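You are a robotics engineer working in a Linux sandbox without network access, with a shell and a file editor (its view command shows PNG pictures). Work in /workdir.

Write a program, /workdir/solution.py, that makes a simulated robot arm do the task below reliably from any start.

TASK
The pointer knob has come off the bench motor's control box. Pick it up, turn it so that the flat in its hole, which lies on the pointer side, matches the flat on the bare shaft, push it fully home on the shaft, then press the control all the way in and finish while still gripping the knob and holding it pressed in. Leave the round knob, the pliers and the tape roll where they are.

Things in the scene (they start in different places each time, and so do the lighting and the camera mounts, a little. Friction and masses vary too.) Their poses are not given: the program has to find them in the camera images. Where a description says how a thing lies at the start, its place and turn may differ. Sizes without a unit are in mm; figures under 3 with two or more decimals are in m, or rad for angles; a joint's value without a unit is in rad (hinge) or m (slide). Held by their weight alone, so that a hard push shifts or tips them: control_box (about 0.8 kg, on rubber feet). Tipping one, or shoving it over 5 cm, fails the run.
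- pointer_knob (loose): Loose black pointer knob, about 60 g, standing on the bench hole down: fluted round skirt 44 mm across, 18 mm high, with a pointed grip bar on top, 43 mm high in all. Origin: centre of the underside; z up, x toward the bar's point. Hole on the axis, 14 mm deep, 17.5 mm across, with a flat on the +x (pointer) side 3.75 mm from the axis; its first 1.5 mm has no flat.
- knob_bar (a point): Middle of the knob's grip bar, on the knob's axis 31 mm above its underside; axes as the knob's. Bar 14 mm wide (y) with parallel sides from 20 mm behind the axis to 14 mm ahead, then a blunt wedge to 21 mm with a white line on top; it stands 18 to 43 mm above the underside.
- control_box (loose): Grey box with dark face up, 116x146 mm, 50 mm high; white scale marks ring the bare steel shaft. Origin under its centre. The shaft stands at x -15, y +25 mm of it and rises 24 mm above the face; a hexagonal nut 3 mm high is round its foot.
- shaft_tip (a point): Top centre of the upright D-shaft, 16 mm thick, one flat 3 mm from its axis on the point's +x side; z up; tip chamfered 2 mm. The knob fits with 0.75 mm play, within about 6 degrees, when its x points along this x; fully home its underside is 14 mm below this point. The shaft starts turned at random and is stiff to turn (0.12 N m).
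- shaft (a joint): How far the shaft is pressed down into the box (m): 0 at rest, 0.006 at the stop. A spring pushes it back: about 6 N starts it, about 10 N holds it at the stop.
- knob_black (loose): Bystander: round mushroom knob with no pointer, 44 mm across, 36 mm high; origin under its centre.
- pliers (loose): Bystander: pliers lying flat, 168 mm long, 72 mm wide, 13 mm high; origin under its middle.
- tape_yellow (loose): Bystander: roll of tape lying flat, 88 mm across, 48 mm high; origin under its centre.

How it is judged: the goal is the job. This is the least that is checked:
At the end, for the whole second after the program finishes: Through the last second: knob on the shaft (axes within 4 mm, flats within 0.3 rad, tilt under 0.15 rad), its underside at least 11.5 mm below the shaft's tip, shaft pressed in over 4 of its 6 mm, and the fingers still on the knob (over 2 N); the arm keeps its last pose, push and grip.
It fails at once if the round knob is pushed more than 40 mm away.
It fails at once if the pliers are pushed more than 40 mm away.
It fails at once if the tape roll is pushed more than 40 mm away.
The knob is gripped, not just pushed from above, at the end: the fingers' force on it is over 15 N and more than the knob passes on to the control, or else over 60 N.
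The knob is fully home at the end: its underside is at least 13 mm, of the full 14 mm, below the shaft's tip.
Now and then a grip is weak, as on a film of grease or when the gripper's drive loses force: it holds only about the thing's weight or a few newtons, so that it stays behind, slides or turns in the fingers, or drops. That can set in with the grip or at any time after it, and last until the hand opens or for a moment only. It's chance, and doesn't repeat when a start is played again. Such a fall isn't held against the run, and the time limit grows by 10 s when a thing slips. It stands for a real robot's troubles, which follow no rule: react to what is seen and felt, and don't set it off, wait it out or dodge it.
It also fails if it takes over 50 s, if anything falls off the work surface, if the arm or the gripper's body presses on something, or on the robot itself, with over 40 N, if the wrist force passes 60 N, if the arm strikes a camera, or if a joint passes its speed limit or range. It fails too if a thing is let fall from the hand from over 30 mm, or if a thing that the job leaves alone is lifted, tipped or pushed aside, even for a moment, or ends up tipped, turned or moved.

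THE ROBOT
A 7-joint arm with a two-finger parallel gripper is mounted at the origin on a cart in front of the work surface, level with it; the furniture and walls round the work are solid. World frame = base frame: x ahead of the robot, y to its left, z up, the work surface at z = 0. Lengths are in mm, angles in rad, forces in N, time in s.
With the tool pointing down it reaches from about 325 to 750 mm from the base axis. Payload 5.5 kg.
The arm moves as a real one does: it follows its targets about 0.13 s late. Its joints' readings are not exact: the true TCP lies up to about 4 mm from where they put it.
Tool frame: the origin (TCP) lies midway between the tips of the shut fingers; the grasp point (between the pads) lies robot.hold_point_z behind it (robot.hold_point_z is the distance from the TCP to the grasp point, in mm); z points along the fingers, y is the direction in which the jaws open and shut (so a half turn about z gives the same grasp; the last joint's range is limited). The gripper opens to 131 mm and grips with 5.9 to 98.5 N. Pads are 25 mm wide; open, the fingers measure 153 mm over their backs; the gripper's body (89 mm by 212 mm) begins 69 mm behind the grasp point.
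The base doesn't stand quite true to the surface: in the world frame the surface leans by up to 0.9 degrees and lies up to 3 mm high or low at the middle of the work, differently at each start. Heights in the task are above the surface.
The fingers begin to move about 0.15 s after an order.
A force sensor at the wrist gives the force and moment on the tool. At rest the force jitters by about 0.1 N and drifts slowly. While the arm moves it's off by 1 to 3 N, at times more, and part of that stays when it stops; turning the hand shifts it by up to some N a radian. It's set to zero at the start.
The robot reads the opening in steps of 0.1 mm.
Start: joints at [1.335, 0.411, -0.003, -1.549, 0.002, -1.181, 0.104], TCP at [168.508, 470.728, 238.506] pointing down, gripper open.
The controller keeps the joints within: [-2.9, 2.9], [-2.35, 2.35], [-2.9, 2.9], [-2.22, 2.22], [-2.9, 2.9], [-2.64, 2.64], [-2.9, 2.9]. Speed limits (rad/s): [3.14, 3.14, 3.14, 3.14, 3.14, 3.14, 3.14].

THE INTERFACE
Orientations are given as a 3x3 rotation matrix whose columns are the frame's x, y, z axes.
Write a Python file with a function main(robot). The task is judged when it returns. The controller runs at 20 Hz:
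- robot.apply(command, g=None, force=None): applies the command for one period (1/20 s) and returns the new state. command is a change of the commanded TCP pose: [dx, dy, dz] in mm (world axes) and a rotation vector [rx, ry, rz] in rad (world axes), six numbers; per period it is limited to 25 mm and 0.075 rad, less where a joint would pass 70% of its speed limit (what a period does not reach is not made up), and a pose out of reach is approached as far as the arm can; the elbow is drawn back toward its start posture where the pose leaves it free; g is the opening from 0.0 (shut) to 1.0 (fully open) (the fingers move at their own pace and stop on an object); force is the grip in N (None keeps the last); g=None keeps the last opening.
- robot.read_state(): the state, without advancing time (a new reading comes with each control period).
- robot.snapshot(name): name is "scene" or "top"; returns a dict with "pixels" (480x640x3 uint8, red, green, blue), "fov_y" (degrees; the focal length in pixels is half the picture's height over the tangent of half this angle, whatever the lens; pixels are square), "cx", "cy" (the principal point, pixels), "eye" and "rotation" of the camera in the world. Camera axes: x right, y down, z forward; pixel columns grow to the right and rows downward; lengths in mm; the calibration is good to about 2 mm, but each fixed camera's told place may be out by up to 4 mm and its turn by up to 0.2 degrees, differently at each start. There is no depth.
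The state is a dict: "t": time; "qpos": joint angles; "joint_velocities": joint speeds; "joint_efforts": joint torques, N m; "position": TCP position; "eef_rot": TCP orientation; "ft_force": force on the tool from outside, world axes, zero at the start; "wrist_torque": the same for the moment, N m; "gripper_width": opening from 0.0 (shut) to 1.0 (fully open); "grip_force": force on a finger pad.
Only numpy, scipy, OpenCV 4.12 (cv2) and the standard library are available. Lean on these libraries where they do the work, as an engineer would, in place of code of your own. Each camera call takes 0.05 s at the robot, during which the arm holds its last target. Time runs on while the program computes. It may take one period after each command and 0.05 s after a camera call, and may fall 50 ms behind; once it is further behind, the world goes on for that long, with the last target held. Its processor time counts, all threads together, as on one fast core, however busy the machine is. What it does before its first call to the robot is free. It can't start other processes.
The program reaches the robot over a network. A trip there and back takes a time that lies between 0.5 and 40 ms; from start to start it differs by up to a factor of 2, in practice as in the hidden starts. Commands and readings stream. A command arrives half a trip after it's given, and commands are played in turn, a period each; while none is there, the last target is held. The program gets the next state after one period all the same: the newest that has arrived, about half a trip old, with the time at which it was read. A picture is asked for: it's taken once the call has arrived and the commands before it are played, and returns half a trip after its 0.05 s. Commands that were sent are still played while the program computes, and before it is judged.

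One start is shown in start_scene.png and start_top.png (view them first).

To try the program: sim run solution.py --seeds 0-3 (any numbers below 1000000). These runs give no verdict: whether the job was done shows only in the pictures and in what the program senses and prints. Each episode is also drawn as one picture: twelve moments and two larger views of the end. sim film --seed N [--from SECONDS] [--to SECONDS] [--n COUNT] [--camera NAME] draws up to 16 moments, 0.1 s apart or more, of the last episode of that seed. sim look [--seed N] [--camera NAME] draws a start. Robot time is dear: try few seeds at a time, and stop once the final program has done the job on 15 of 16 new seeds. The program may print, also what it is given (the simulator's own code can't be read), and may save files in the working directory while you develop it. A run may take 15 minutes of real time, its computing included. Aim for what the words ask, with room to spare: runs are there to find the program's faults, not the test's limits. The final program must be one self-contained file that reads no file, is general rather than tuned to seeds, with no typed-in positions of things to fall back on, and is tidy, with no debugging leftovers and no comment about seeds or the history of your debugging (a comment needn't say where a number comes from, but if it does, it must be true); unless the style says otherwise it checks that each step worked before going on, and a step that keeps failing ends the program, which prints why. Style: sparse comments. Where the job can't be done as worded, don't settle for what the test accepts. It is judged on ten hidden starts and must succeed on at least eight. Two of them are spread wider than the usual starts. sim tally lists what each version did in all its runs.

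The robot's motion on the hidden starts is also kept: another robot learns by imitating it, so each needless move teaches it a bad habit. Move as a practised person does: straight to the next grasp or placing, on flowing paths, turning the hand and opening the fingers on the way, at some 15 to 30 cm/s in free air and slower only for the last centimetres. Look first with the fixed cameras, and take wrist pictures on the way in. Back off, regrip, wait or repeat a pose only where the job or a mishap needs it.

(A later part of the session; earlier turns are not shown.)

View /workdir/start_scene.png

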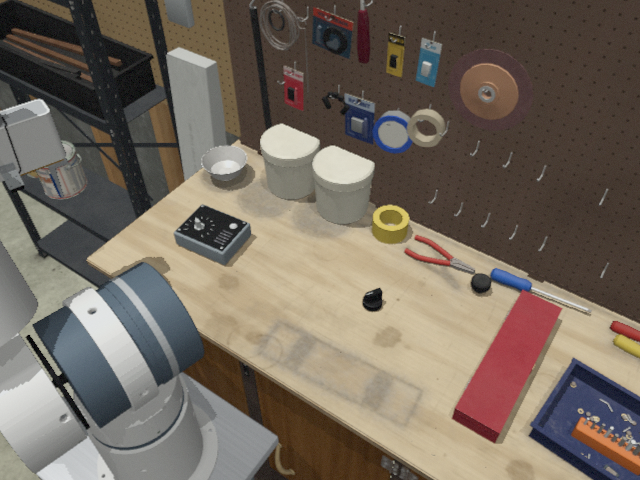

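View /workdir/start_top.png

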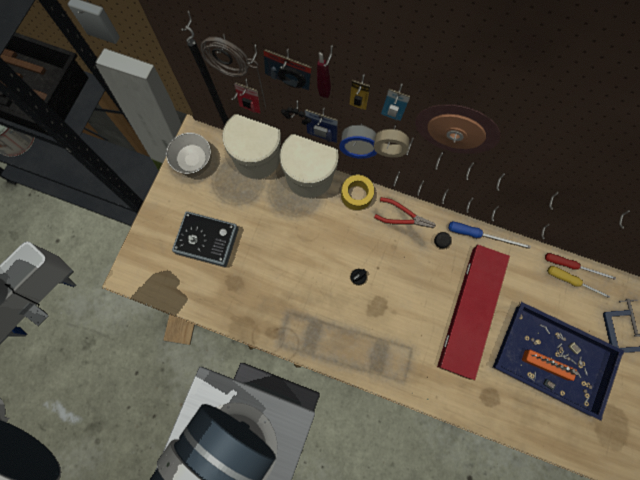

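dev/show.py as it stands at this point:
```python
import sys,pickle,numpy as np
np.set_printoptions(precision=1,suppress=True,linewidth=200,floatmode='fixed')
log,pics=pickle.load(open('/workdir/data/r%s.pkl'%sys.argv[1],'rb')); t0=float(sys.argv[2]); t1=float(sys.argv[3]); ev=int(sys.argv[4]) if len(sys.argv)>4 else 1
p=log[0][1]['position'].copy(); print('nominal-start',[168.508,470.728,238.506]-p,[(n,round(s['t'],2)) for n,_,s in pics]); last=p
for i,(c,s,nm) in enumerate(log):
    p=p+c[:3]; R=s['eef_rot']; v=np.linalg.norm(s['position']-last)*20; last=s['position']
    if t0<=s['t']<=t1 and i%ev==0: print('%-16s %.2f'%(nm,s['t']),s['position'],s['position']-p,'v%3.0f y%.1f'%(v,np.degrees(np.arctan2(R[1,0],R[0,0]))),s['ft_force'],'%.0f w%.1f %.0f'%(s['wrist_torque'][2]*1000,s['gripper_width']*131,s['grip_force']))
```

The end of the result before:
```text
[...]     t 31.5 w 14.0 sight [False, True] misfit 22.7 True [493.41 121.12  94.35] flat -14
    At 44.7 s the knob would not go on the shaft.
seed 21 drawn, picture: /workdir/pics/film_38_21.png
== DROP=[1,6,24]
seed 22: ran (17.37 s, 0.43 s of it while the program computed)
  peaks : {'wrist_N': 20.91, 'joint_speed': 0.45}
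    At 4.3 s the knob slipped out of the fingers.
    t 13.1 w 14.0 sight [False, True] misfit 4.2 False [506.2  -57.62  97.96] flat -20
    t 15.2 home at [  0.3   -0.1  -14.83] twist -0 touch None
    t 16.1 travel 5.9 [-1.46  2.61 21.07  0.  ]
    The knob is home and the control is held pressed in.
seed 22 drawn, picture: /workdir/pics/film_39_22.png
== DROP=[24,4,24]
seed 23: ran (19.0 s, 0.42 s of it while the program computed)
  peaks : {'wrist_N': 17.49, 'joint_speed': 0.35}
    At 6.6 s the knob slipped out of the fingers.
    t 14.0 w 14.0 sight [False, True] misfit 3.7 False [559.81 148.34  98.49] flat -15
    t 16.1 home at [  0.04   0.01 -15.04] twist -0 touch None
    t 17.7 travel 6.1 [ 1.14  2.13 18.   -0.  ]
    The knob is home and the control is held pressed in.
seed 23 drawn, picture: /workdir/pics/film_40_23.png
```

```bash
cd /workdir; python3 dev/show.py 21 7.2 19.5 2; python3 dev/show.py 20 7.2 11.3; python3 dev/show.py 22 3.5 5 1
```

View /workdir/pics/film_40_23.png

```text
nominal-start [2.2 3.8 5.8] [('scene', 0.06), ('top', 0.13), ('scene', 4.23), ('scene', 6.15), ('scene', 25.97), ('top', 26.04), ('scene', 29.6), ('scene', 31.47)]
insert<insert    7.25 [509.9 115.3 106.2] [ 3.5  4.0 10.3] v 37 y-27.5 [ 0.6  0.1 -0.9] -10 w13.7 70
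insert<insert    7.35 [509.4 114.7 104.1] [ 3.0  3.4 10.4] v 19 y-27.9 [ 0.6 -0.9 -0.4] 1 w13.7 70
insert<insert    7.45 [508.9 115.3 101.7] [ 2.5  3.9 10.2] v 30 y-28.0 [ 0.6 -0.8 -0.4] -7 w13.7 70
insert<insert    7.55 [508.6 115.9  98.8] [2.3 4.5 9.5] v 28 y-27.9 [ 0.7 -0.3  0.0] -0 w13.7 70
insert<insert    7.65 [508.6 115.6  96.3] [2.2 4.2 9.2] v 25 y-27.9 [-0.2  0.1  5.0] -11 w13.7 70
insert<insert    7.75 [509.0 115.4  94.6] [3.2 3.8 7.1] v 19 y-27.8 [-0.2  0.6  6.7] -12 w13.7 70
insert<insert    7.85 [508.9 115.1  92.5] [4.2 4.1 5.0] v 27 y-25.9 [2.3 1.5 9.7] -31 w13.7 70
insert<insert    7.95 [507.0 114.5  90.1] [2.2 4.7 2.6] v 19 y-21.5 [1.4 1.4 8.4] -28 w13.7 70
insert<insert    8.05 [506.7 113.8  90.4] [1.0 4.8 2.9] v 10 y-17.4 [0.6 0.8 8.8] -5 w13.7 70
insert<insert    8.15 [507.1 112.8  90.6] [0.1 3.7 3.1] v 11 y-14.8 [0.4 1.8 8.6] 4 w13.7 70
insert<insert    8.25 [507.7 112.2  90.4] [-0.3  2.3  2.8] v  8 y-14.2 [-0.2  1.2  8.8] -8 w13.7 70
insert<insert    8.35 [507.9 112.2  90.6] [-0.6  1.1  3.1] v  7 y-15.6 [-1.7 -1.4  8.6] 31 w13.7 70
insert<insert    8.45 [510.2 113.3  92.2] [1.8 1.1 4.7] v 32 y-18.9 [-0.6 -1.6  8.1] 35 w13.7 70
insert<insert    8.55 [510.5 114.2  92.3] [2.8 0.9 4.7] v  6 y-23.9 [ 0.4 -0.8  8.4] 33 w13.7 70
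insert<insert    8.65 [510.1 115.2  92.1] [3.4 1.2 4.6] v 13 y-29.6 [ 0.4 -2.1  6.4] 29 w13.7 70
insert<insert    8.75 [509.3 116.2  92.0] [3.8 2.0 4.5] v 13 y-35.5 [ 0.1 -1.4  6.2] 15 w13.7 70
insert<insert    8.85 [508.3 116.7  92.0] [4.0 2.7 4.5] v 12 y-41.0 [ 0.2 -1.5  7.5] 0 w13.7 70
insert<insert    8.95 [507.2 116.8  92.0] [4.0 3.4 4.5] v 11 y-45.4 [ 1.3 -1.3  7.7] 8 w13.7 70
insert<insert    9.05 [506.1 116.6  92.0] [3.8 4.2 4.5] v 10 y-48.4 [ 0.6 -1.1  7.1] 2 w13.7 70
insert<insert    9.15 [504.9 116.3  91.7] [3.2 5.0 4.2] v  4 y-49.7 [-2.1 -0.1  6.2] 38 w13.7 70
insert<insert    9.25 [504.2 115.8  91.1] [2.6 5.8 3.5] v 18 y-49.6 [1.3 2.7 7.2] -19 w13.7 70
insert<insert    9.35 [503.9 115.4  90.0] [1.9 6.4 2.5] v  5 y-47.3 [1.5 4.9 7.2] -29 w13.7 70
insert<insert    9.45 [504.0 114.6  90.0] [1.2 6.2 2.5] v 12 y-43.4 [1.5 4.2 6.4] -29 w13.7 70
insert<insert    9.55 [504.3 113.6  90.1] [0.4 5.7 2.5] v  9 y-38.3 [1.0 4.9 7.1] -23 w13.7 70
insert<insert    9.65 [504.2 112.1  89.3] [2.0 2.8 2.9] v 20 y-32.2 [ 1.9  3.2 -1.1] -5 w13.7 70
insert<insert    9.75 [504.2 111.9  89.0] [2.0 2.4 4.8] v  7 y-28.1 [0.9 1.1 2.1] 35 w13.7 70
insert<insert    9.85 [504.1 112.1  88.0] [1.9 2.6 6.0] v 13 y-26.7 [ 2.3 -0.2  1.4] 38 w13.7 70
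insert<insert    9.95 [504.2 112.4  87.1] [1.9 2.9 7.3] v  9 y-26.3 [ 2.2 -1.4  1.9] 36 w13.7 70
insert<insert    10.05 [504.4 112.7  86.2] [2.0 3.3 8.6] v 10 y-26.2 [ 1.7 -1.4  2.5] 45 w13.7 70
insert<insert    10.15 [504.5 112.8  85.4] [ 2.2  3.4 10.0] v  9 y-26.1 [-0.5 -2.7  3.3] 60 w13.7 70
insert<insert    10.25 [504.6 113.0  84.4] [1.1 4.1 7.8] v 13 y-25.4 [-2.2 -3.4  4.0] 43 w13.7 70
insert<insert    10.35 [504.6 113.3  81.4] [0.0 4.5 4.8] v 35 y-20.9 [-0.2  0.8  6.8] 3 w13.7 70
insert<insert    10.45 [504.9 113.4  80.2] [-0.9  4.2  3.6] v  5 y-14.8 [-2.0  2.2  6.8] -15 w13.7 70
insert<insert    10.55 [505.3 114.0  80.1] [-1.3  4.0  3.5] v  7 y-8.7 [-2.9  2.5  6.8] -16 w13.7 70
insert<insert    10.65 [506.3 114.2  80.3] [-0.9  3.1  3.6] v 10 y-3.4 [-3.1  2.8  7.5] -24 w13.7 70
insert<insert    10.75 [506.7 114.7  80.2] [-0.8  2.3  3.6] v  7 y0.8 [-4.1  1.7  7.4] -12 w13.7 70
insert<insert    10.85 [507.0 115.4  80.2] [-0.4  1.6  3.6] v  7 y3.7 [-4.4 -0.0  6.5] 9 w13.7 70
insert<insert    10.95 [507.3 115.9  80.2] [0.1 1.0 3.6] v  5 y4.9 [-3.8 -1.6  6.9] 21 w13.7 70
insert<insert    11.05 [507.2 116.2  80.3] [0.7 0.1 3.6] v  7 y4.9 [-3.1 -3.6  6.4] 43 w13.7 70
insert<insert    11.15 [507.0 117.4  81.3] [1.2 0.4 4.7] v 19 y3.2 [-0.7 -5.0  4.7] 38 w13.7 70
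insert<insert    11.25 [507.5 118.8  82.7] [2.6 1.2 6.1] v 21 y-0.4 [ 0.7 -2.9  0.7] 13 w13.7 70
insert<insert    11.35 [507.3 120.2  82.6] [2.1 5.3 8.2] v 10 y-4.6 [ 1.3 -2.7  3.4] 8 w13.7 70
insert<insert    11.45 [507.1 119.3  81.6] [2.7 3.7 7.7] v 18 y-7.1 [1.1 0.2 4.9] 19 w13.7 70
insert<insert    11.55 [506.6 119.0  80.5] [3.4 2.8 6.7] v  8 y-11.9 [ 2.6 -1.0  6.3] 14 w13.7 70
insert<insert    11.65 [507.0 118.6  80.5] [5.0 2.2 6.7] v  7 y-18.5 [ 3.3 -4.1  5.1] 63 w13.7 70
insert<insert    11.75 [506.2 118.8  80.3] [5.3 2.6 6.5] v 14 y-26.0 [ 2.6 -3.3  6.4] 78 w13.7 70
insert<insert    11.85 [505.0 119.3  80.1] [4.5 3.5 6.3] v 13 y-33.8 [ 2.5 -3.7  6.9] 125 w13.7 70
insert<insert    11.95 [504.5 119.3  79.9] [3.9 3.8 6.1] v  3 y-36.6 [ 3.1 -3.3  6.7] 121 w13.7 70
insert<insert    12.05 [504.5 119.3  79.9] [3.8 3.8 6.1] v  4 y-36.8 [ 2.9 -2.8  7.2] 111 w13.7 70
insert<insert    12.15 [504.5 119.2  79.7] [3.7 3.8 5.9] v  4 y-36.9 [ 1.8 -2.4  7.1] 113 w13.7 70
insert<insert    12.25 [504.6 119.2  79.4] [3.8 3.9 5.6] v  3 y-36.9 [ 0.7 -2.2  7.6] 108 w13.7 70
insert<insert    12.35 [504.6 119.1  78.9] [3.7 3.9 5.1] v  5 y-36.9 [ 1.8 -1.7  7.6] 111 w13.7 70
insert<insert    12.45 [504.5 119.1  78.5] [3.6 4.0 4.7] v  5 y-36.9 [ 2.7 -1.4  7.7] 91 w13.7 70
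insert<insert    12.55 [504.5 119.1  78.3] [3.5 4.0 4.5] v  0 y-36.9 [ 3.3 -0.8  8.0] 81 w13.7 70
insert<insert    12.65 [504.5 119.1  78.4] [3.4 4.0 4.6] v  0 y-36.9 [ 3.0 -1.0  7.8] 91 w13.7 70
insert<insert    12.75 [504.5 119.1  78.4] [3.3 4.0 4.6] v  0 y-36.9 [ 3.1 -0.6  8.0] 90 w13.7 70
insert<insert    12.85 [504.5 119.1  78.4] [3.2 4.0 4.6] v  0 y-36.9 [ 2.9 -0.6  8.1] 82 w13.7 70
insert<insert    12.95 [504.6 119.1  78.4] [3.1 4.0 4.6] v  0 y-36.9 [ 2.6 -0.5  8.1] 90 w13.7 70
insert<insert    13.05 [504.6 119.1  78.4] [3.0 4.0 4.5] v  0 y-36.9 [ 2.5 -0.5  8.1] 89 w13.7 70
insert<insert    13.15 [504.6 119.1  78.3] [3.0 4.0 4.5] v  1 y-36.9 [ 2.4 -0.5  8.1] 96 w13.7 70
insert<insert    13.25 [504.6 119.1  78.3] [2.9 4.0 4.5] v  0 y-36.9 [ 2.1 -0.5  8.1] 97 w13.7 70
insert<insert    13.35 [504.6 119.1  78.3] [2.9 4.0 4.5] v  0 y-36.9 [ 2.1 -0.5  7.8] 93 w13.7 70
insert<insert    13.45 [504.6 119.1  78.3] [2.9 4.0 4.5] v  0 y-36.9 [ 2.1 -0.3  8.1] 97 w13.7 70
insert<insert    13.55 [504.6 119.1  78.3] [2.9 4.1 4.5] v  0 y-36.9 [ 2.0 -0.5  8.1] 90 w13.7 70
insert<insert    13.65 [504.6 119.1  78.3] [2.9 4.1 4.5] v  0 y-36.9 [ 2.2 -0.3  8.1] 86 w13.7 70
insert<insert    13.75 [504.6 119.0  78.3] [2.9 4.1 4.5] v  0 y-36.9 [ 2.0 -0.4  7.8] 89 w13.7 70
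insert<insert    13.85 [504.6 119.1  78.3] [2.9 4.1 4.5] v  0 y-36.9 [ 2.1 -0.5  8.1] 94 w13.7 70
insert<insert    13.95 [504.6 119.0  78.3] [2.8 4.1 4.5] v  0 y-36.9 [ 1.9 -0.3  8.0] 92 w13.7 70
insert<insert    14.05 [504.6 119.0  78.3] [2.8 4.1 4.5] v  0 y-36.9 [ 1.9 -0.5  8.3] 96 w13.7 70
insert<insert    14.15 [504.6 119.0  78.3] [2.8 4.1 4.5] v  0 y-36.9 [ 2.0 -0.5  8.1] 86 w13.7 70
insert<insert    14.25 [504.6 119.0  78.3] [2.8 4.1 4.5] v  0 y-36.9 [ 2.0 -0.6  8.0] 88 w13.7 70
insert<insert    14.35 [504.6 119.0  78.3] [2.8 4.1 4.5] v  0 y-36.9 [ 1.9 -0.5  7.9] 86 w13.7 70
insert<insert    14.45 [504.6 119.0  78.3] [2.8 4.1 4.5] v  0 y-36.9 [ 1.8 -0.3  7.9] 82 w13.7 70
insert<insert    14.55 [504.7 119.0  78.3] [2.8 4.1 4.5] v  0 y-36.9 [ 2.0 -0.6  8.1] 92 w13.7 70
insert<insert    14.65 [504.7 119.0  78.3] [2.8 4.1 4.5] v  0 y-36.9 [ 2.0 -0.6  8.0] 95 w13.7 70
insert<insert    14.75 [504.7 119.0  78.3] [2.8 4.1 4.5] v  0 y-36.9 [ 1.9 -0.4  8.0] 86 w13.7 70
insert<insert    14.85 [504.7 119.0  78.3] [2.8 4.1 4.5] v  0 y-36.9 [ 1.9 -0.4  8.2] 94 w13.7 70
insert<insert    14.95 [504.7 119.0  78.3] [2.8 4.1 4.5] v  0 y-36.9 [ 1.8 -0.4  7.9] 90 w13.7 70
insert<insert    15.05 [504.7 119.0  78.3] [2.8 4.1 4.5] v  0 y-36.9 [ 1.9 -0.5  8.0] 86 w13.7 70
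insert<insert    15.15 [504.7 119.0  78.3] [2.8 4.1 4.5] v  0 y-36.9 [ 1.9 -0.4  8.0] 93 w13.7 70
insert<insert    15.25 [504.7 119.0  78.3] [2.8 4.1 4.5] v  0 y-36.9 [ 1.9 -0.3  8.1] 95 w13.7 70
insert<insert    15.35 [504.7 119.0  78.3] [2.8 4.1 4.5] v  0 y-36.9 [ 1.8 -0.3  7.9] 91 w13.7 70
insert<insert    15.45 [504.7 119.0  78.3] [2.8 4.1 4.5] v  0 y-36.9 [ 1.8 -0.4  8.0] 92 w13.7 70
insert<insert    15.55 [504.7 119.0  78.3] [2.8 4.1 4.5] v  0 y-36.9 [ 1.9 -0.4  8.1] 95 w13.7 70
insert<insert    15.65 [504.7 119.0  78.3] [2.8 4.1 4.5] v  0 y-36.9 [ 2.1 -0.3  8.0] 87 w13.7 70
insert<insert    15.75 [504.7 119.0  78.3] [2.8 4.1 4.5] v  0 y-36.9 [ 1.9 -0.5  8.1] 96 w13.7 70
insert<insert    15.85 [504.7 119.0  78.3] [2.8 4.1 4.5] v  0 y-36.9 [ 2.0 -0.3  8.1] 91 w13.7 70
insert<insert    15.95 [504.7 119.0  78.3] [2.8 4.1 4.5] v  0 y-36.9 [ 1.9 -0.4  8.1] 92 w13.7 70
insert<insert    16.05 [504.7 119.0  78.3] [2.8 4.1 4.5] v  0 y-36.9 [ 1.9 -0.4  7.9] 95 w13.7 70
insert<insert    16.15 [504.7 119.0  78.3] [2.8 4.1 4.5] v  0 y-36.9 [ 1.8 -0.4  7.9] 88 w13.7 70
insert<insert    16.25 [504.7 119.0  78.3] [2.8 4.1 4.5] v  0 y-36.9 [ 1.9 -0.3  8.1] 91 w13.7 70
insert<insert    16.35 [504.7 119.0  78.3] [2.8 4.1 4.5] v  0 y-36.9 [ 2.0 -0.4  8.0] 93 w13.7 70
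insert<insert    16.45 [504.7 119.0  78.3] [2.8 4.1 4.5] v  0 y-36.9 [ 1.8 -0.4  8.2] 81 w13.7 70
insert<insert    16.55 [504.7 119.0  78.3] [2.8 4.1 4.5] v  0 y-36.9 [ 1.7 -0.4  8.0] 90 w13.7 70
insert<insert    16.65 [504.7 119.0  78.3] [2.8 4.1 4.5] v  0 y-36.9 [ 1.8 -0.5  8.0] 88 w13.7 70
insert<insert    16.75 [504.7 119.0  78.3] [2.8 4.1 4.5] v  0 y-36.9 [ 1.9 -0.5  8.1] 92 w13.7 70
insert<insert    16.85 [504.7 119.0  78.3] [2.8 4.1 4.5] v  0 y-36.9 [ 1.7 -0.5  8.3] 91 w13.7 70
insert<insert    16.95 [504.7 119.0  78.3] [2.8 4.1 4.5] v  0 y-36.9 [ 1.9 -0.3  8.1] 89 w13.7 70
insert<insert    17.05 [504.7 119.0  78.3] [2.8 4.1 4.5] v  0 y-36.9 [ 1.9 -0.5  8.0] 93 w13.7 70
insert<insert    17.15 [504.7 119.0  78.3] [2.8 4.1 4.5] v  0 y-36.9 [ 2.0 -0.3  8.1] 85 w13.7 70
insert<insert    17.25 [504.7 119.0  78.3] [2.8 4.1 4.5] v  0 y-36.9 [ 1.9 -0.5  8.3] 93 w13.7 70
insert<insert    17.35 [504.7 119.0  78.3] [2.8 4.1 4.5] v  0 y-36.9 [ 1.7 -0.4  8.0] 93 w13.7 70
insert<insert    17.45 [504.7 119.0  78.3] [2.8 4.1 4.5] v  0 y-36.9 [ 1.7 -0.6  8.2] 84 w13.7 70
insert<insert    17.55 [504.7 119.0  78.3] [2.8 4.1 4.5] v  0 y-36.9 [ 1.8 -0.4  7.9] 91 w13.7 70
insert<insert    17.65 [504.7 119.0  78.3] [2.8 4.1 4.5] v  0 y-36.9 [ 1.9 -0.3  8.1] 90 w13.7 70
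insert<insert    17.75 [504.7 119.0  78.3] [2.8 4.1 4.5] v  0 y-36.9 [ 1.6 -0.2  8.1] 87 w13.7 70
insert<insert    17.85 [504.7 119.0  78.3] [2.8 4.1 4.5] v  0 y-36.9 [ 1.7 -0.4  8.1] 87 w13.7 70
insert<insert    17.95 [504.7 119.0  78.3] [2.8 4.1 4.5] v  0 y-36.9 [ 1.8 -0.3  8.1] 88 w13.7 70
insert<insert    18.05 [504.7 119.0  78.3] [2.8 4.1 4.5] v  0 y-36.9 [ 1.8 -0.4  8.1] 90 w13.7 70
insert<insert    18.15 [504.7 119.0  78.3] [2.8 4.1 4.5] v  0 y-36.9 [ 1.9 -0.6  8.2] 87 w13.7 70
insert<insert    18.25 [504.7 119.0  78.3] [2.8 4.1 4.5] v  0 y-36.9 [ 1.6 -0.5  8.1] 89 w13.7 70
insert<insert    18.35 [504.7 119.0  78.3] [2.8 4.1 4.5] v  0 y-36.9 [ 1.9 -0.4  8.0] 86 w13.7 70
insert<insert    18.45 [504.7 119.0  78.3] [2.8 4.1 4.5] v  0 y-36.9 [ 1.9 -0.3  8.2] 90 w13.7 70
insert<insert    18.55 [504.7 119.0  78.3] [2.8 4.1 4.5] v  0 y-36.9 [ 1.9 -0.3  8.1] 94 w13.7 70
insert<insert    18.65 [504.7 119.0  78.3] [2.8 4.1 4.5] v  0 y-36.9 [ 1.9 -0.4  8.1] 87 w13.7 70
insert<insert    18.75 [504.7 119.0  78.3] [2.8 4.1 4.5] v  0 y-36.9 [ 2.0 -0.5  8.1] 91 w13.7 70
insert<insert    18.85 [504.7 119.0  78.3] [2.8 4.1 4.5] v  0 y-36.9 [ 1.9 -0.6  8.2] 87 w13.7 70
insert<insert    18.95 [504.7 119.0  78.3] [2.8 4.1 4.5] v  0 y-36.9 [ 1.7 -0.5  8.1] 82 w13.7 70
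insert<insert    19.05 [504.7 119.0  78.3] [2.8 4.1 4.5] v  0 y-36.9 [ 1.7 -0.3  8.2] 93 w13.7 70
insert<insert    19.15 [504.7 119.0  78.3] [2.8 4.1 4.5] v  0 y-36.9 [ 1.7 -0.4  8.1] 86 w13.7 70
insert<insert    19.25 [504.7 119.0  78.3] [2.8 4.1 4.5] v  0 y-36.9 [ 1.9 -0.4  8.1] 98 w13.7 70
insert<insert    19.35 [504.7 119.0  78.3] [2.8 4.1 4.5] v  0 y-36.9 [ 1.9 -0.4  8.2] 90 w13.7 70
move<set_down    19.45 [504.7 119.0  78.3] [2.8 4.1 4.1] v  0 y-36.9 [ 1.8 -0.3  8.3] 85 w13.7 70
nominal-start [1.8 3.0 2.4] [('scene', 0.07), ('top', 0.14), ('scene', 3.73), ('scene', 6.11)]
insert<insert    7.21 [ 447.8 -247.3  109.3] [3.1 2.2 7.0] v 39 y29.2 [ 1.7  0.1 -0.3] 17 w13.7 70
insert<insert    7.26 [ 447.6 -247.1  107.8] [2.9 2.4 6.6] v 31 y29.5 [ 1.0  0.2 -0.6] 14 w13.7 70
insert<insert    7.31 [ 447.6 -247.1  106.6] [3.0 2.4 6.4] v 25 y29.7 [ 0.8  0.4 -0.9] 16 w13.7 70
insert<insert    7.36 [ 447.8 -247.1  105.4] [3.1 2.4 6.3] v 25 y29.9 [ 0.6  0.1 -0.6] 12 w13.7 70
insert<insert    7.41 [ 447.9 -247.0  104.1] [3.2 2.5 6.1] v 26 y30.0 [ 0.9  0.0 -0.3] 19 w13.7 70
insert<insert    7.46 [ 448.0 -246.8  102.8] [3.3 2.7 5.9] v 26 y30.1 [ 1.3  0.5 -0.0] 21 w13.7 70
insert<insert    7.51 [ 447.7 -247.0  101.6] [3.0 2.5 5.8] v 24 y30.1 [ 0.8  0.1 -0.1] 15 w13.7 70
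insert<insert    7.56 [ 447.1 -247.2  100.5] [2.4 2.3 5.9] v 25 y30.1 [ 0.1 -0.4  0.7] 18 w13.7 70
insert<insert    7.61 [ 446.3 -247.3   99.4] [1.7 2.2 5.9] v 27 y30.0 [-1.0 -0.6  2.3] 21 w13.7 70
insert<insert    7.66 [ 445.9 -247.1   98.1] [1.3 2.4 5.7] v 27 y29.9 [-0.5 -0.1  1.0] 17 w13.7 70
insert<insert    7.71 [ 446.0 -247.0   97.1] [1.4 2.5 5.8] v 20 y29.9 [-1.9  0.3  4.8] 9 w13.7 70
insert<insert    7.76 [ 446.0 -247.0   96.2] [1.3 1.6 4.4] v 19 y29.9 [-2.1 -0.0  5.6] 13 w13.7 70
insert<insert    7.81 [ 446.0 -246.9   95.1] [2.0 1.7 3.3] v 22 y30.3 [-1.7 -0.2  5.7] -11 w13.7 70
insert<insert    7.86 [ 445.8 -246.8   94.5] [2.3 2.3 2.7] v 12 y31.6 [-0.1  0.2  6.0] -19 w13.7 70
insert<insert    7.91 [ 445.6 -246.5   94.0] [2.3 3.3 2.2] v 12 y33.4 [ 0.7 -0.9  8.2] -19 w13.7 70
insert<insert    7.96 [ 445.4 -246.3   92.5] [1.8 4.1 0.7] v 32 y35.7 [ 2.2 -0.5  7.7] -54 w13.7 70
insert<insert    8.01 [ 445.3 -246.3   91.7] [ 1.3  4.6 -0.1] v 16 y38.0 [ 2.3 -0.9  8.7] -38 w13.7 70
insert<insert    8.06 [ 445.4 -246.4   91.6] [ 0.9  4.8 -0.2] v  4 y40.0 [2.4 1.0 8.8] -40 w13.7 70
insert<insert    8.11 [ 445.5 -246.6   91.4] [ 0.4  4.7 -0.3] v  6 y41.6 [1.6 1.7 9.3] -21 w13.7 70
insert<insert    8.16 [ 445.7 -246.8   91.3] [-0.1  4.4 -0.5] v  6 y42.8 [1.4 3.0 9.4] -27 w13.7 70
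insert<insert    8.21 [ 445.8 -246.8   91.1] [-0.7  4.1 -0.7] v  4 y43.4 [1.0 2.6 8.4] -28 w13.7 70
insert<insert    8.26 [ 445.8 -246.7   91.2] [-1.1  3.6 -0.6] v  3 y43.5 [0.0 1.9 8.7] -36 w13.7 70
insert<insert    8.31 [ 445.8 -246.7   91.4] [-1.4  3.1 -0.3] v  5 y43.4 [-1.1  1.3  8.4] -15 w13.7 70
insert<insert    8.36 [ 446.1 -246.6   92.0] [-1.3  2.5  0.3] v 13 y42.6 [-3.0  0.8  8.1] 16 w13.7 70
insert<insert    8.41 [ 446.3 -246.7   92.9] [-1.0  1.8  1.1] v 17 y41.1 [-3.9 -0.4  8.2] 24 w13.7 70
insert<insert    8.46 [ 446.3 -246.7   93.0] [-0.7  1.2  1.3] v  3 y39.2 [-3.7 -1.6  7.7] 21 w13.7 70
insert<insert    8.51 [ 446.2 -246.5   93.1] [-0.3  0.9  1.3] v  3 y36.9 [-4.0 -3.2  6.6] 29 w13.7 70
insert<insert    8.56 [ 446.2 -246.4   93.2] [0.2 0.6 1.4] v  4 y34.3 [-4.0 -3.7  6.4] 18 w13.7 70
insert<insert    8.61 [ 446.1 -246.1   93.2] [0.8 0.7 1.5] v  6 y31.5 [-2.5 -4.3  3.7] -58 w13.7 70
insert<insert    8.66 [ 446.1 -244.1   92.4] [1.4 2.5 0.7] v 43 y28.6 [1.1 1.5 1.8] -50 w13.7 70
insert<insert    8.71 [ 446.2 -243.1   92.5] [1.5 3.5 1.8] v 20 y25.7 [ 2.4 -0.4 -4.0] -34 w13.7 70
insert<insert    8.76 [ 446.0 -242.7   92.5] [1.3 3.8 2.9] v  8 y23.2 [ 1.6 -2.5  0.6] -37 w13.7 70
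insert<insert    8.81 [ 445.8 -242.7   92.4] [1.1 3.9 3.9] v  5 y21.7 [ 2.9 -1.9  2.5] -26 w13.7 70
insert<insert    8.86 [ 445.8 -242.7   91.9] [1.0 4.0 4.5] v 10 y20.8 [ 2.3 -1.5  4.1] -42 w13.7 70
insert<insert    8.91 [ 445.8 -242.7   91.0] [1.6 3.9 4.5] v 18 y20.4 [ 1.9 -1.5  4.5] -36 w13.7 70
insert<insert    8.96 [ 445.8 -242.8   90.1] [2.3 3.7 3.6] v 18 y19.7 [ 2.2 -0.6  3.5] -23 w13.7 70
insert<insert    9.01 [ 445.8 -242.8   89.2] [2.8 3.7 2.6] v 18 y18.2 [ 3.2 -0.7  2.3] -22 w13.7 70
insert<insert    9.06 [ 445.6 -242.8   88.5] [1.5 3.1 3.1] v 13 y16.3 [ 5.0 -0.6  1.2] -18 w13.7 70
insert<insert    9.11 [ 445.3 -242.7   88.2] [1.0 3.2 3.9] v 10 y14.5 [ 4.6 -1.3  1.1] -6 w13.7 70
insert<insert    9.16 [ 445.0 -242.6   87.6] [0.7 3.3 4.4] v 12 y13.5 [ 3.6 -1.5  0.8] -6 w13.7 70
insert<insert    9.21 [ 445.1 -242.6   87.0] [0.7 3.4 4.9] v 13 y12.9 [ 2.5 -0.6  5.2] 11 w13.7 70
press<press      9.26 [ 445.2 -242.6   86.2] [0.8 3.3 4.8] v 16 y12.6 [ 1.2 -0.9  5.1] 13 w13.7 70
press<press      9.31 [ 445.2 -242.7   85.2] [0.8 3.3 4.5] v 20 y12.4 [ 1.0 -0.4  6.4] 22 w13.7 70
press<press      9.36 [ 445.3 -242.8   84.4] [0.9 3.2 4.3] v 15 y12.3 [ 0.6 -0.3  7.1] 18 w13.7 70
press<press      9.41 [ 445.4 -242.8   83.8] [1.0 3.2 3.8] v 12 y12.3 [-0.2  0.2  8.1] 24 w13.7 70
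press<press      9.46 [ 445.5 -242.9   83.3] [1.0 3.1 3.4] v 10 y12.2 [-0.3  0.5  7.8] 25 w13.7 70
press<press      9.51 [ 445.5 -242.9   83.0] [1.1 3.1 3.2] v  6 y12.2 [-1.0  0.6  8.0] 17 w13.7 70
press<press      9.56 [ 445.5 -242.9   82.9] [1.1 3.0 3.2] v  3 y12.2 [-1.0  0.7  8.3] 28 w13.7 70
press<press      9.61 [ 445.6 -243.0   82.8] [1.2 3.0 3.3] v  1 y12.2 [-1.5  1.0  8.1] 25 w13.7 70
press<press      9.66 [ 445.6 -243.0   82.8] [1.2 3.0 3.4] v  1 y12.1 [-2.1  0.9  7.9] 26 w13.7 70
press<press      9.71 [ 445.6 -243.0   82.8] [1.2 2.9 3.4] v  1 y12.1 [-2.3  0.9  8.2] 26 w13.7 70
press<press      9.76 [ 445.7 -243.1   82.7] [1.2 2.9 3.5] v  1 y12.1 [-2.4  1.1  8.2] 25 w13.7 70
press<press      9.81 [ 445.7 -243.1   82.7] [1.3 2.9 3.6] v  1 y12.1 [-2.7  1.0  8.2] 21 w13.7 70
press<press      9.86 [ 445.7 -243.1   82.7] [1.3 2.9 3.7] v  1 y12.1 [-2.6  0.8  8.2] 27 w13.7 70
press<press      9.91 [ 445.7 -243.1   82.7] [1.3 2.8 3.8] v  1 y12.0 [-3.0  1.2  8.0] 23 w13.7 70
press<press      9.96 [ 445.8 -243.2   82.6] [1.3 2.8 3.9] v  1 y12.0 [-3.2  1.3  8.3] 24 w13.7 70
press<press      10.01 [ 445.7 -243.2   82.5] [1.3 2.8 3.9] v  2 y12.0 [-2.7  1.0  8.2] 24 w13.7 70
press<press      10.06 [ 445.7 -243.1   82.4] [1.3 2.8 3.9] v  2 y12.0 [-2.6  0.7  8.3] 31 w13.7 70
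press<press      10.11 [ 445.7 -243.2   82.4] [1.3 2.8 3.9] v  1 y12.0 [-2.6  1.1  8.3] 29 w13.7 70
press<press      10.16 [ 445.7 -243.2   82.3] [1.3 2.8 4.0] v  1 y12.0 [-2.9  1.2  8.0] 25 w13.7 70
press<press      10.21 [ 445.7 -243.3   82.2] [1.3 2.7 4.0] v  3 y11.9 [-2.1  1.3  8.0] 28 w13.7 70
press<press      10.26 [ 445.7 -243.4   82.2] [1.3 2.6 4.1] v  2 y11.9 [-2.0  1.1  8.4] 30 w13.7 70
press<press      10.31 [ 445.7 -243.3   82.0] [1.3 2.7 4.0] v  3 y11.9 [-2.5  0.2  8.4] 24 w13.7 70
press<press      10.36 [ 445.7 -243.3   81.9] [1.3 2.7 4.0] v  2 y11.9 [-2.7  0.1  8.6] 27 w13.7 70
press<press      10.41 [ 445.7 -243.3   81.8] [1.3 2.6 4.0] v  2 y11.9 [-2.6  0.4  8.7] 26 w13.7 70
press<press      10.46 [ 445.7 -243.3   81.7] [1.3 2.6 4.0] v  2 y11.9 [-2.5  0.6  8.8] 29 w13.7 70
press<press      10.51 [ 445.7 -243.3   81.6] [1.3 2.6 4.1] v  2 y11.9 [-2.5  0.6  8.6] 32 w13.7 70
press<press      10.56 [ 445.7 -243.3   81.5] [1.3 2.6 4.1] v  2 y11.9 [-2.5  0.6  8.6] 21 w13.7 70
press<press      10.61 [ 445.7 -243.3   81.4] [1.3 2.6 4.1] v  2 y11.9 [-2.7  0.8  8.8] 24 w13.7 70
press<press      10.66 [ 445.7 -243.3   81.3] [1.3 2.6 4.1] v  2 y11.9 [-2.4  0.9  8.8] 28 w13.7 70
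press<press      10.71 [ 445.7 -243.4   81.3] [1.3 2.6 4.1] v  1 y11.9 [-2.7  1.1 10.5] 33 w13.7 70
press<press      10.76 [ 445.7 -243.4   81.2] [1.3 2.6 4.2] v  1 y11.9 [-3.0  1.2 11.6] 20 w13.7 70
press<press      10.81 [ 445.7 -243.4   81.2] [1.3 2.6 4.2] v  1 y11.9 [-3.2  1.6 12.5] 28 w13.7 70
press<press      10.86 [ 445.8 -243.4   81.2] [1.3 2.6 4.3] v  1 y11.9 [-3.5  1.6 13.5] 22 w13.7 70
press<press      10.91 [ 445.8 -243.4   81.2] [1.3 2.6 4.3] v  0 y11.9 [-3.5  1.9 14.2] 24 w13.7 70
press<press      10.96 [ 445.8 -243.4   81.1] [1.4 2.5 4.3] v  0 y11.9 [-3.6  2.0 15.1] 25 w13.7 70
press<press      11.01 [ 445.8 -243.4   81.1] [1.4 2.5 4.3] v  0 y11.9 [-3.8  2.2 15.8] 28 w13.7 70
press<press      11.06 [ 445.8 -243.4   81.1] [1.4 2.5 4.3] v  0 y11.9 [-3.9  2.2 16.7] 29 w13.7 70
press<press      11.11 [ 445.8 -243.5   81.1] [1.4 2.5 4.3] v  0 y11.9 [-4.0  2.2 17.3] 25 w13.7 70
press<press      11.16 [ 445.8 -243.5   81.1] [1.4 2.5 4.3] v  0 y11.9 [-3.9  2.5 18.1] 23 w13.7 70
press<press      11.21 [ 445.8 -243.5   81.1] [1.4 2.5 4.3] v  0 y11.9 [-4.0  2.5 18.7] 35 w13.7 70
nominal-start [2.2 3.8 5.8] [('scene', 0.07), ('top', 0.14), ('scene', 3.67), ('scene', 6.69), ('top', 6.77), ('scene', 9.82), ('scene', 13.05)]
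step<close       3.54 [558.2 256.4  21.9] [1.4 3.2 5.7] v 12 y157.6 [ 0.1 -0.7  0.7] 13 w13.7 70
step<close       3.59 [558.4 256.6  21.9] [1.6 3.3 5.6] v  5 y157.5 [ 0.5 -0.1  0.9] 4 w13.7 70
step<move        3.72 [558.7 256.8  21.9] [1.9 3.5 5.3] v  7 y157.5 [ 0.7 -0.3  0.6] 20 w13.7 70
step<move        3.77 [558.8 256.9  21.9] [2.0 3.7 4.2] v  3 y157.5 [0.8 0.0 0.0] 9 w13.7 70
step<move        3.82 [558.9 257.1  22.0] [2.1 3.8 2.2] v  4 y157.5 [ 0.5  0.0 -0.6] 11 w13.7 70
step<move        3.87 [559.1 257.3  22.3] [ 2.4  4.2 -1.0] v 10 y157.5 [ 0.5 -0.1  0.7] 12 w15.4 0
step<move        3.92 [559.2 257.5  22.8] [ 2.5  4.5 -5.8] v 10 y157.5 [1.5 0.6 0.7] 19 w20.8 0
step<move        3.97 [557.8 256.8  23.3] [  1.2   4.2 -12.2] v 32 y157.5 [1.7 0.7 0.6] 14 w22.8 0
step<move        4.02 [556.0 255.9  25.4] [ -0.5   4.0 -18.8] v 58 y157.5 [ 0.5 -0.0 -0.9] 12 w23.6 0
step<move        4.07 [555.7 255.5  30.9] [ -0.6   4.9 -23.5] v111 y157.5 [ 1.5  0.5 -0.1] 1 w23.9 0
step<move        4.12 [556.4 255.5  39.2] [  0.4   6.5 -25.8] v166 y157.4 [ 0.9 -1.1 -0.3] 4 w23.9 0
step<move        4.17 [557.1 255.3  49.3] [  1.5   8.3 -25.8] v202 y157.2 [ 0.7 -0.6  0.4] 15 w22.3 0
step<move        4.22 [557.9 254.6  60.2] [  2.6   9.8 -24.0] v220 y156.3 [ 0.3 -0.2  0.6] 20 w14.5 0
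step<move        4.27 [558.4 252.9  70.9] [  3.5  10.5 -21.1] v217 y154.7 [0.3 0.2 0.2] 26 w5.6 0
step<move        4.32 [558.5 250.6  80.9] [  3.7   8.3 -11.4] v205 y152.4 [ 0.6 -0.3  0.4] 12 w1.9 0
step<move        4.37 [558.7 248.6  89.9] [ 3.9  6.2 -3.5] v183 y150.1 [ 0.6 -1.9  2.0] 9 w0.7 0
step<move        4.42 [559.5 247.2  96.1] [4.8 4.9 0.7] v130 y148.6 [ 0.3 -0.2  1.3] -2 w0.4 0
step<move        4.47 [559.2 246.4  98.9] [ 4.7  4.0 -0.0] v 58 y147.8 [0.5 0.9 0.8] 3 w2.2 0
step<move        4.52 [557.7 246.2  99.9] [ 3.7  3.5 -4.2] v 36 y147.6 [0.7 0.9 0.2] 4 w9.9 0
step<move        4.57 [556.1 245.9 101.2] [ 3.2  2.8 -9.6] v 42 y147.5 [ 0.2  0.2 -0.6] 8 w20.4 0
step<move        4.62 [555.3 245.0 104.4] [  4.2   1.0 -14.7] v 68 y147.5 [ 0.8  0.8 -0.9] 10 w31.7 0
step<move        4.67 [554.9 243.9 109.8] [  7.0  -1.4 -18.9] v110 y147.9 [ 1.3  0.7 -0.5] 1 w38.3 0
step<move        4.72 [554.2 243.4 117.2] [ 11.1  -4.1 -21.8] v149 y148.4 [ 1.2 -0.7 -0.2] 1 w40.8 0
step<move        4.77 [552.7 243.8 126.0] [ 16.2  -6.5 -23.3] v180 y149.1 [ 0.3  0.0 -0.0] -2 w41.6 0
step<move        4.82 [549.7 245.8 136.0] [ 21.4  -8.0 -23.1] v211 y150.0 [ 0.8  0.7 -0.5] 5 w41.9 0
step<move        4.87 [546.4 249.7 147.1] [ 27.8  -8.4 -20.5] v246 y151.0 [2.4 1.8 2.6] 6 w42.0 0
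step<move        4.92 [541.5 253.5 158.4] [ 33.6  -9.3 -16.5] v257 y152.0 [2.8 1.1 0.5] 13 w42.0 0
step<move        4.97 [533.8 257.1 168.2] [ 37.4 -10.6 -12.5] v260 y153.2 [2.5 1.4 0.5] 25 w42.0 0
```

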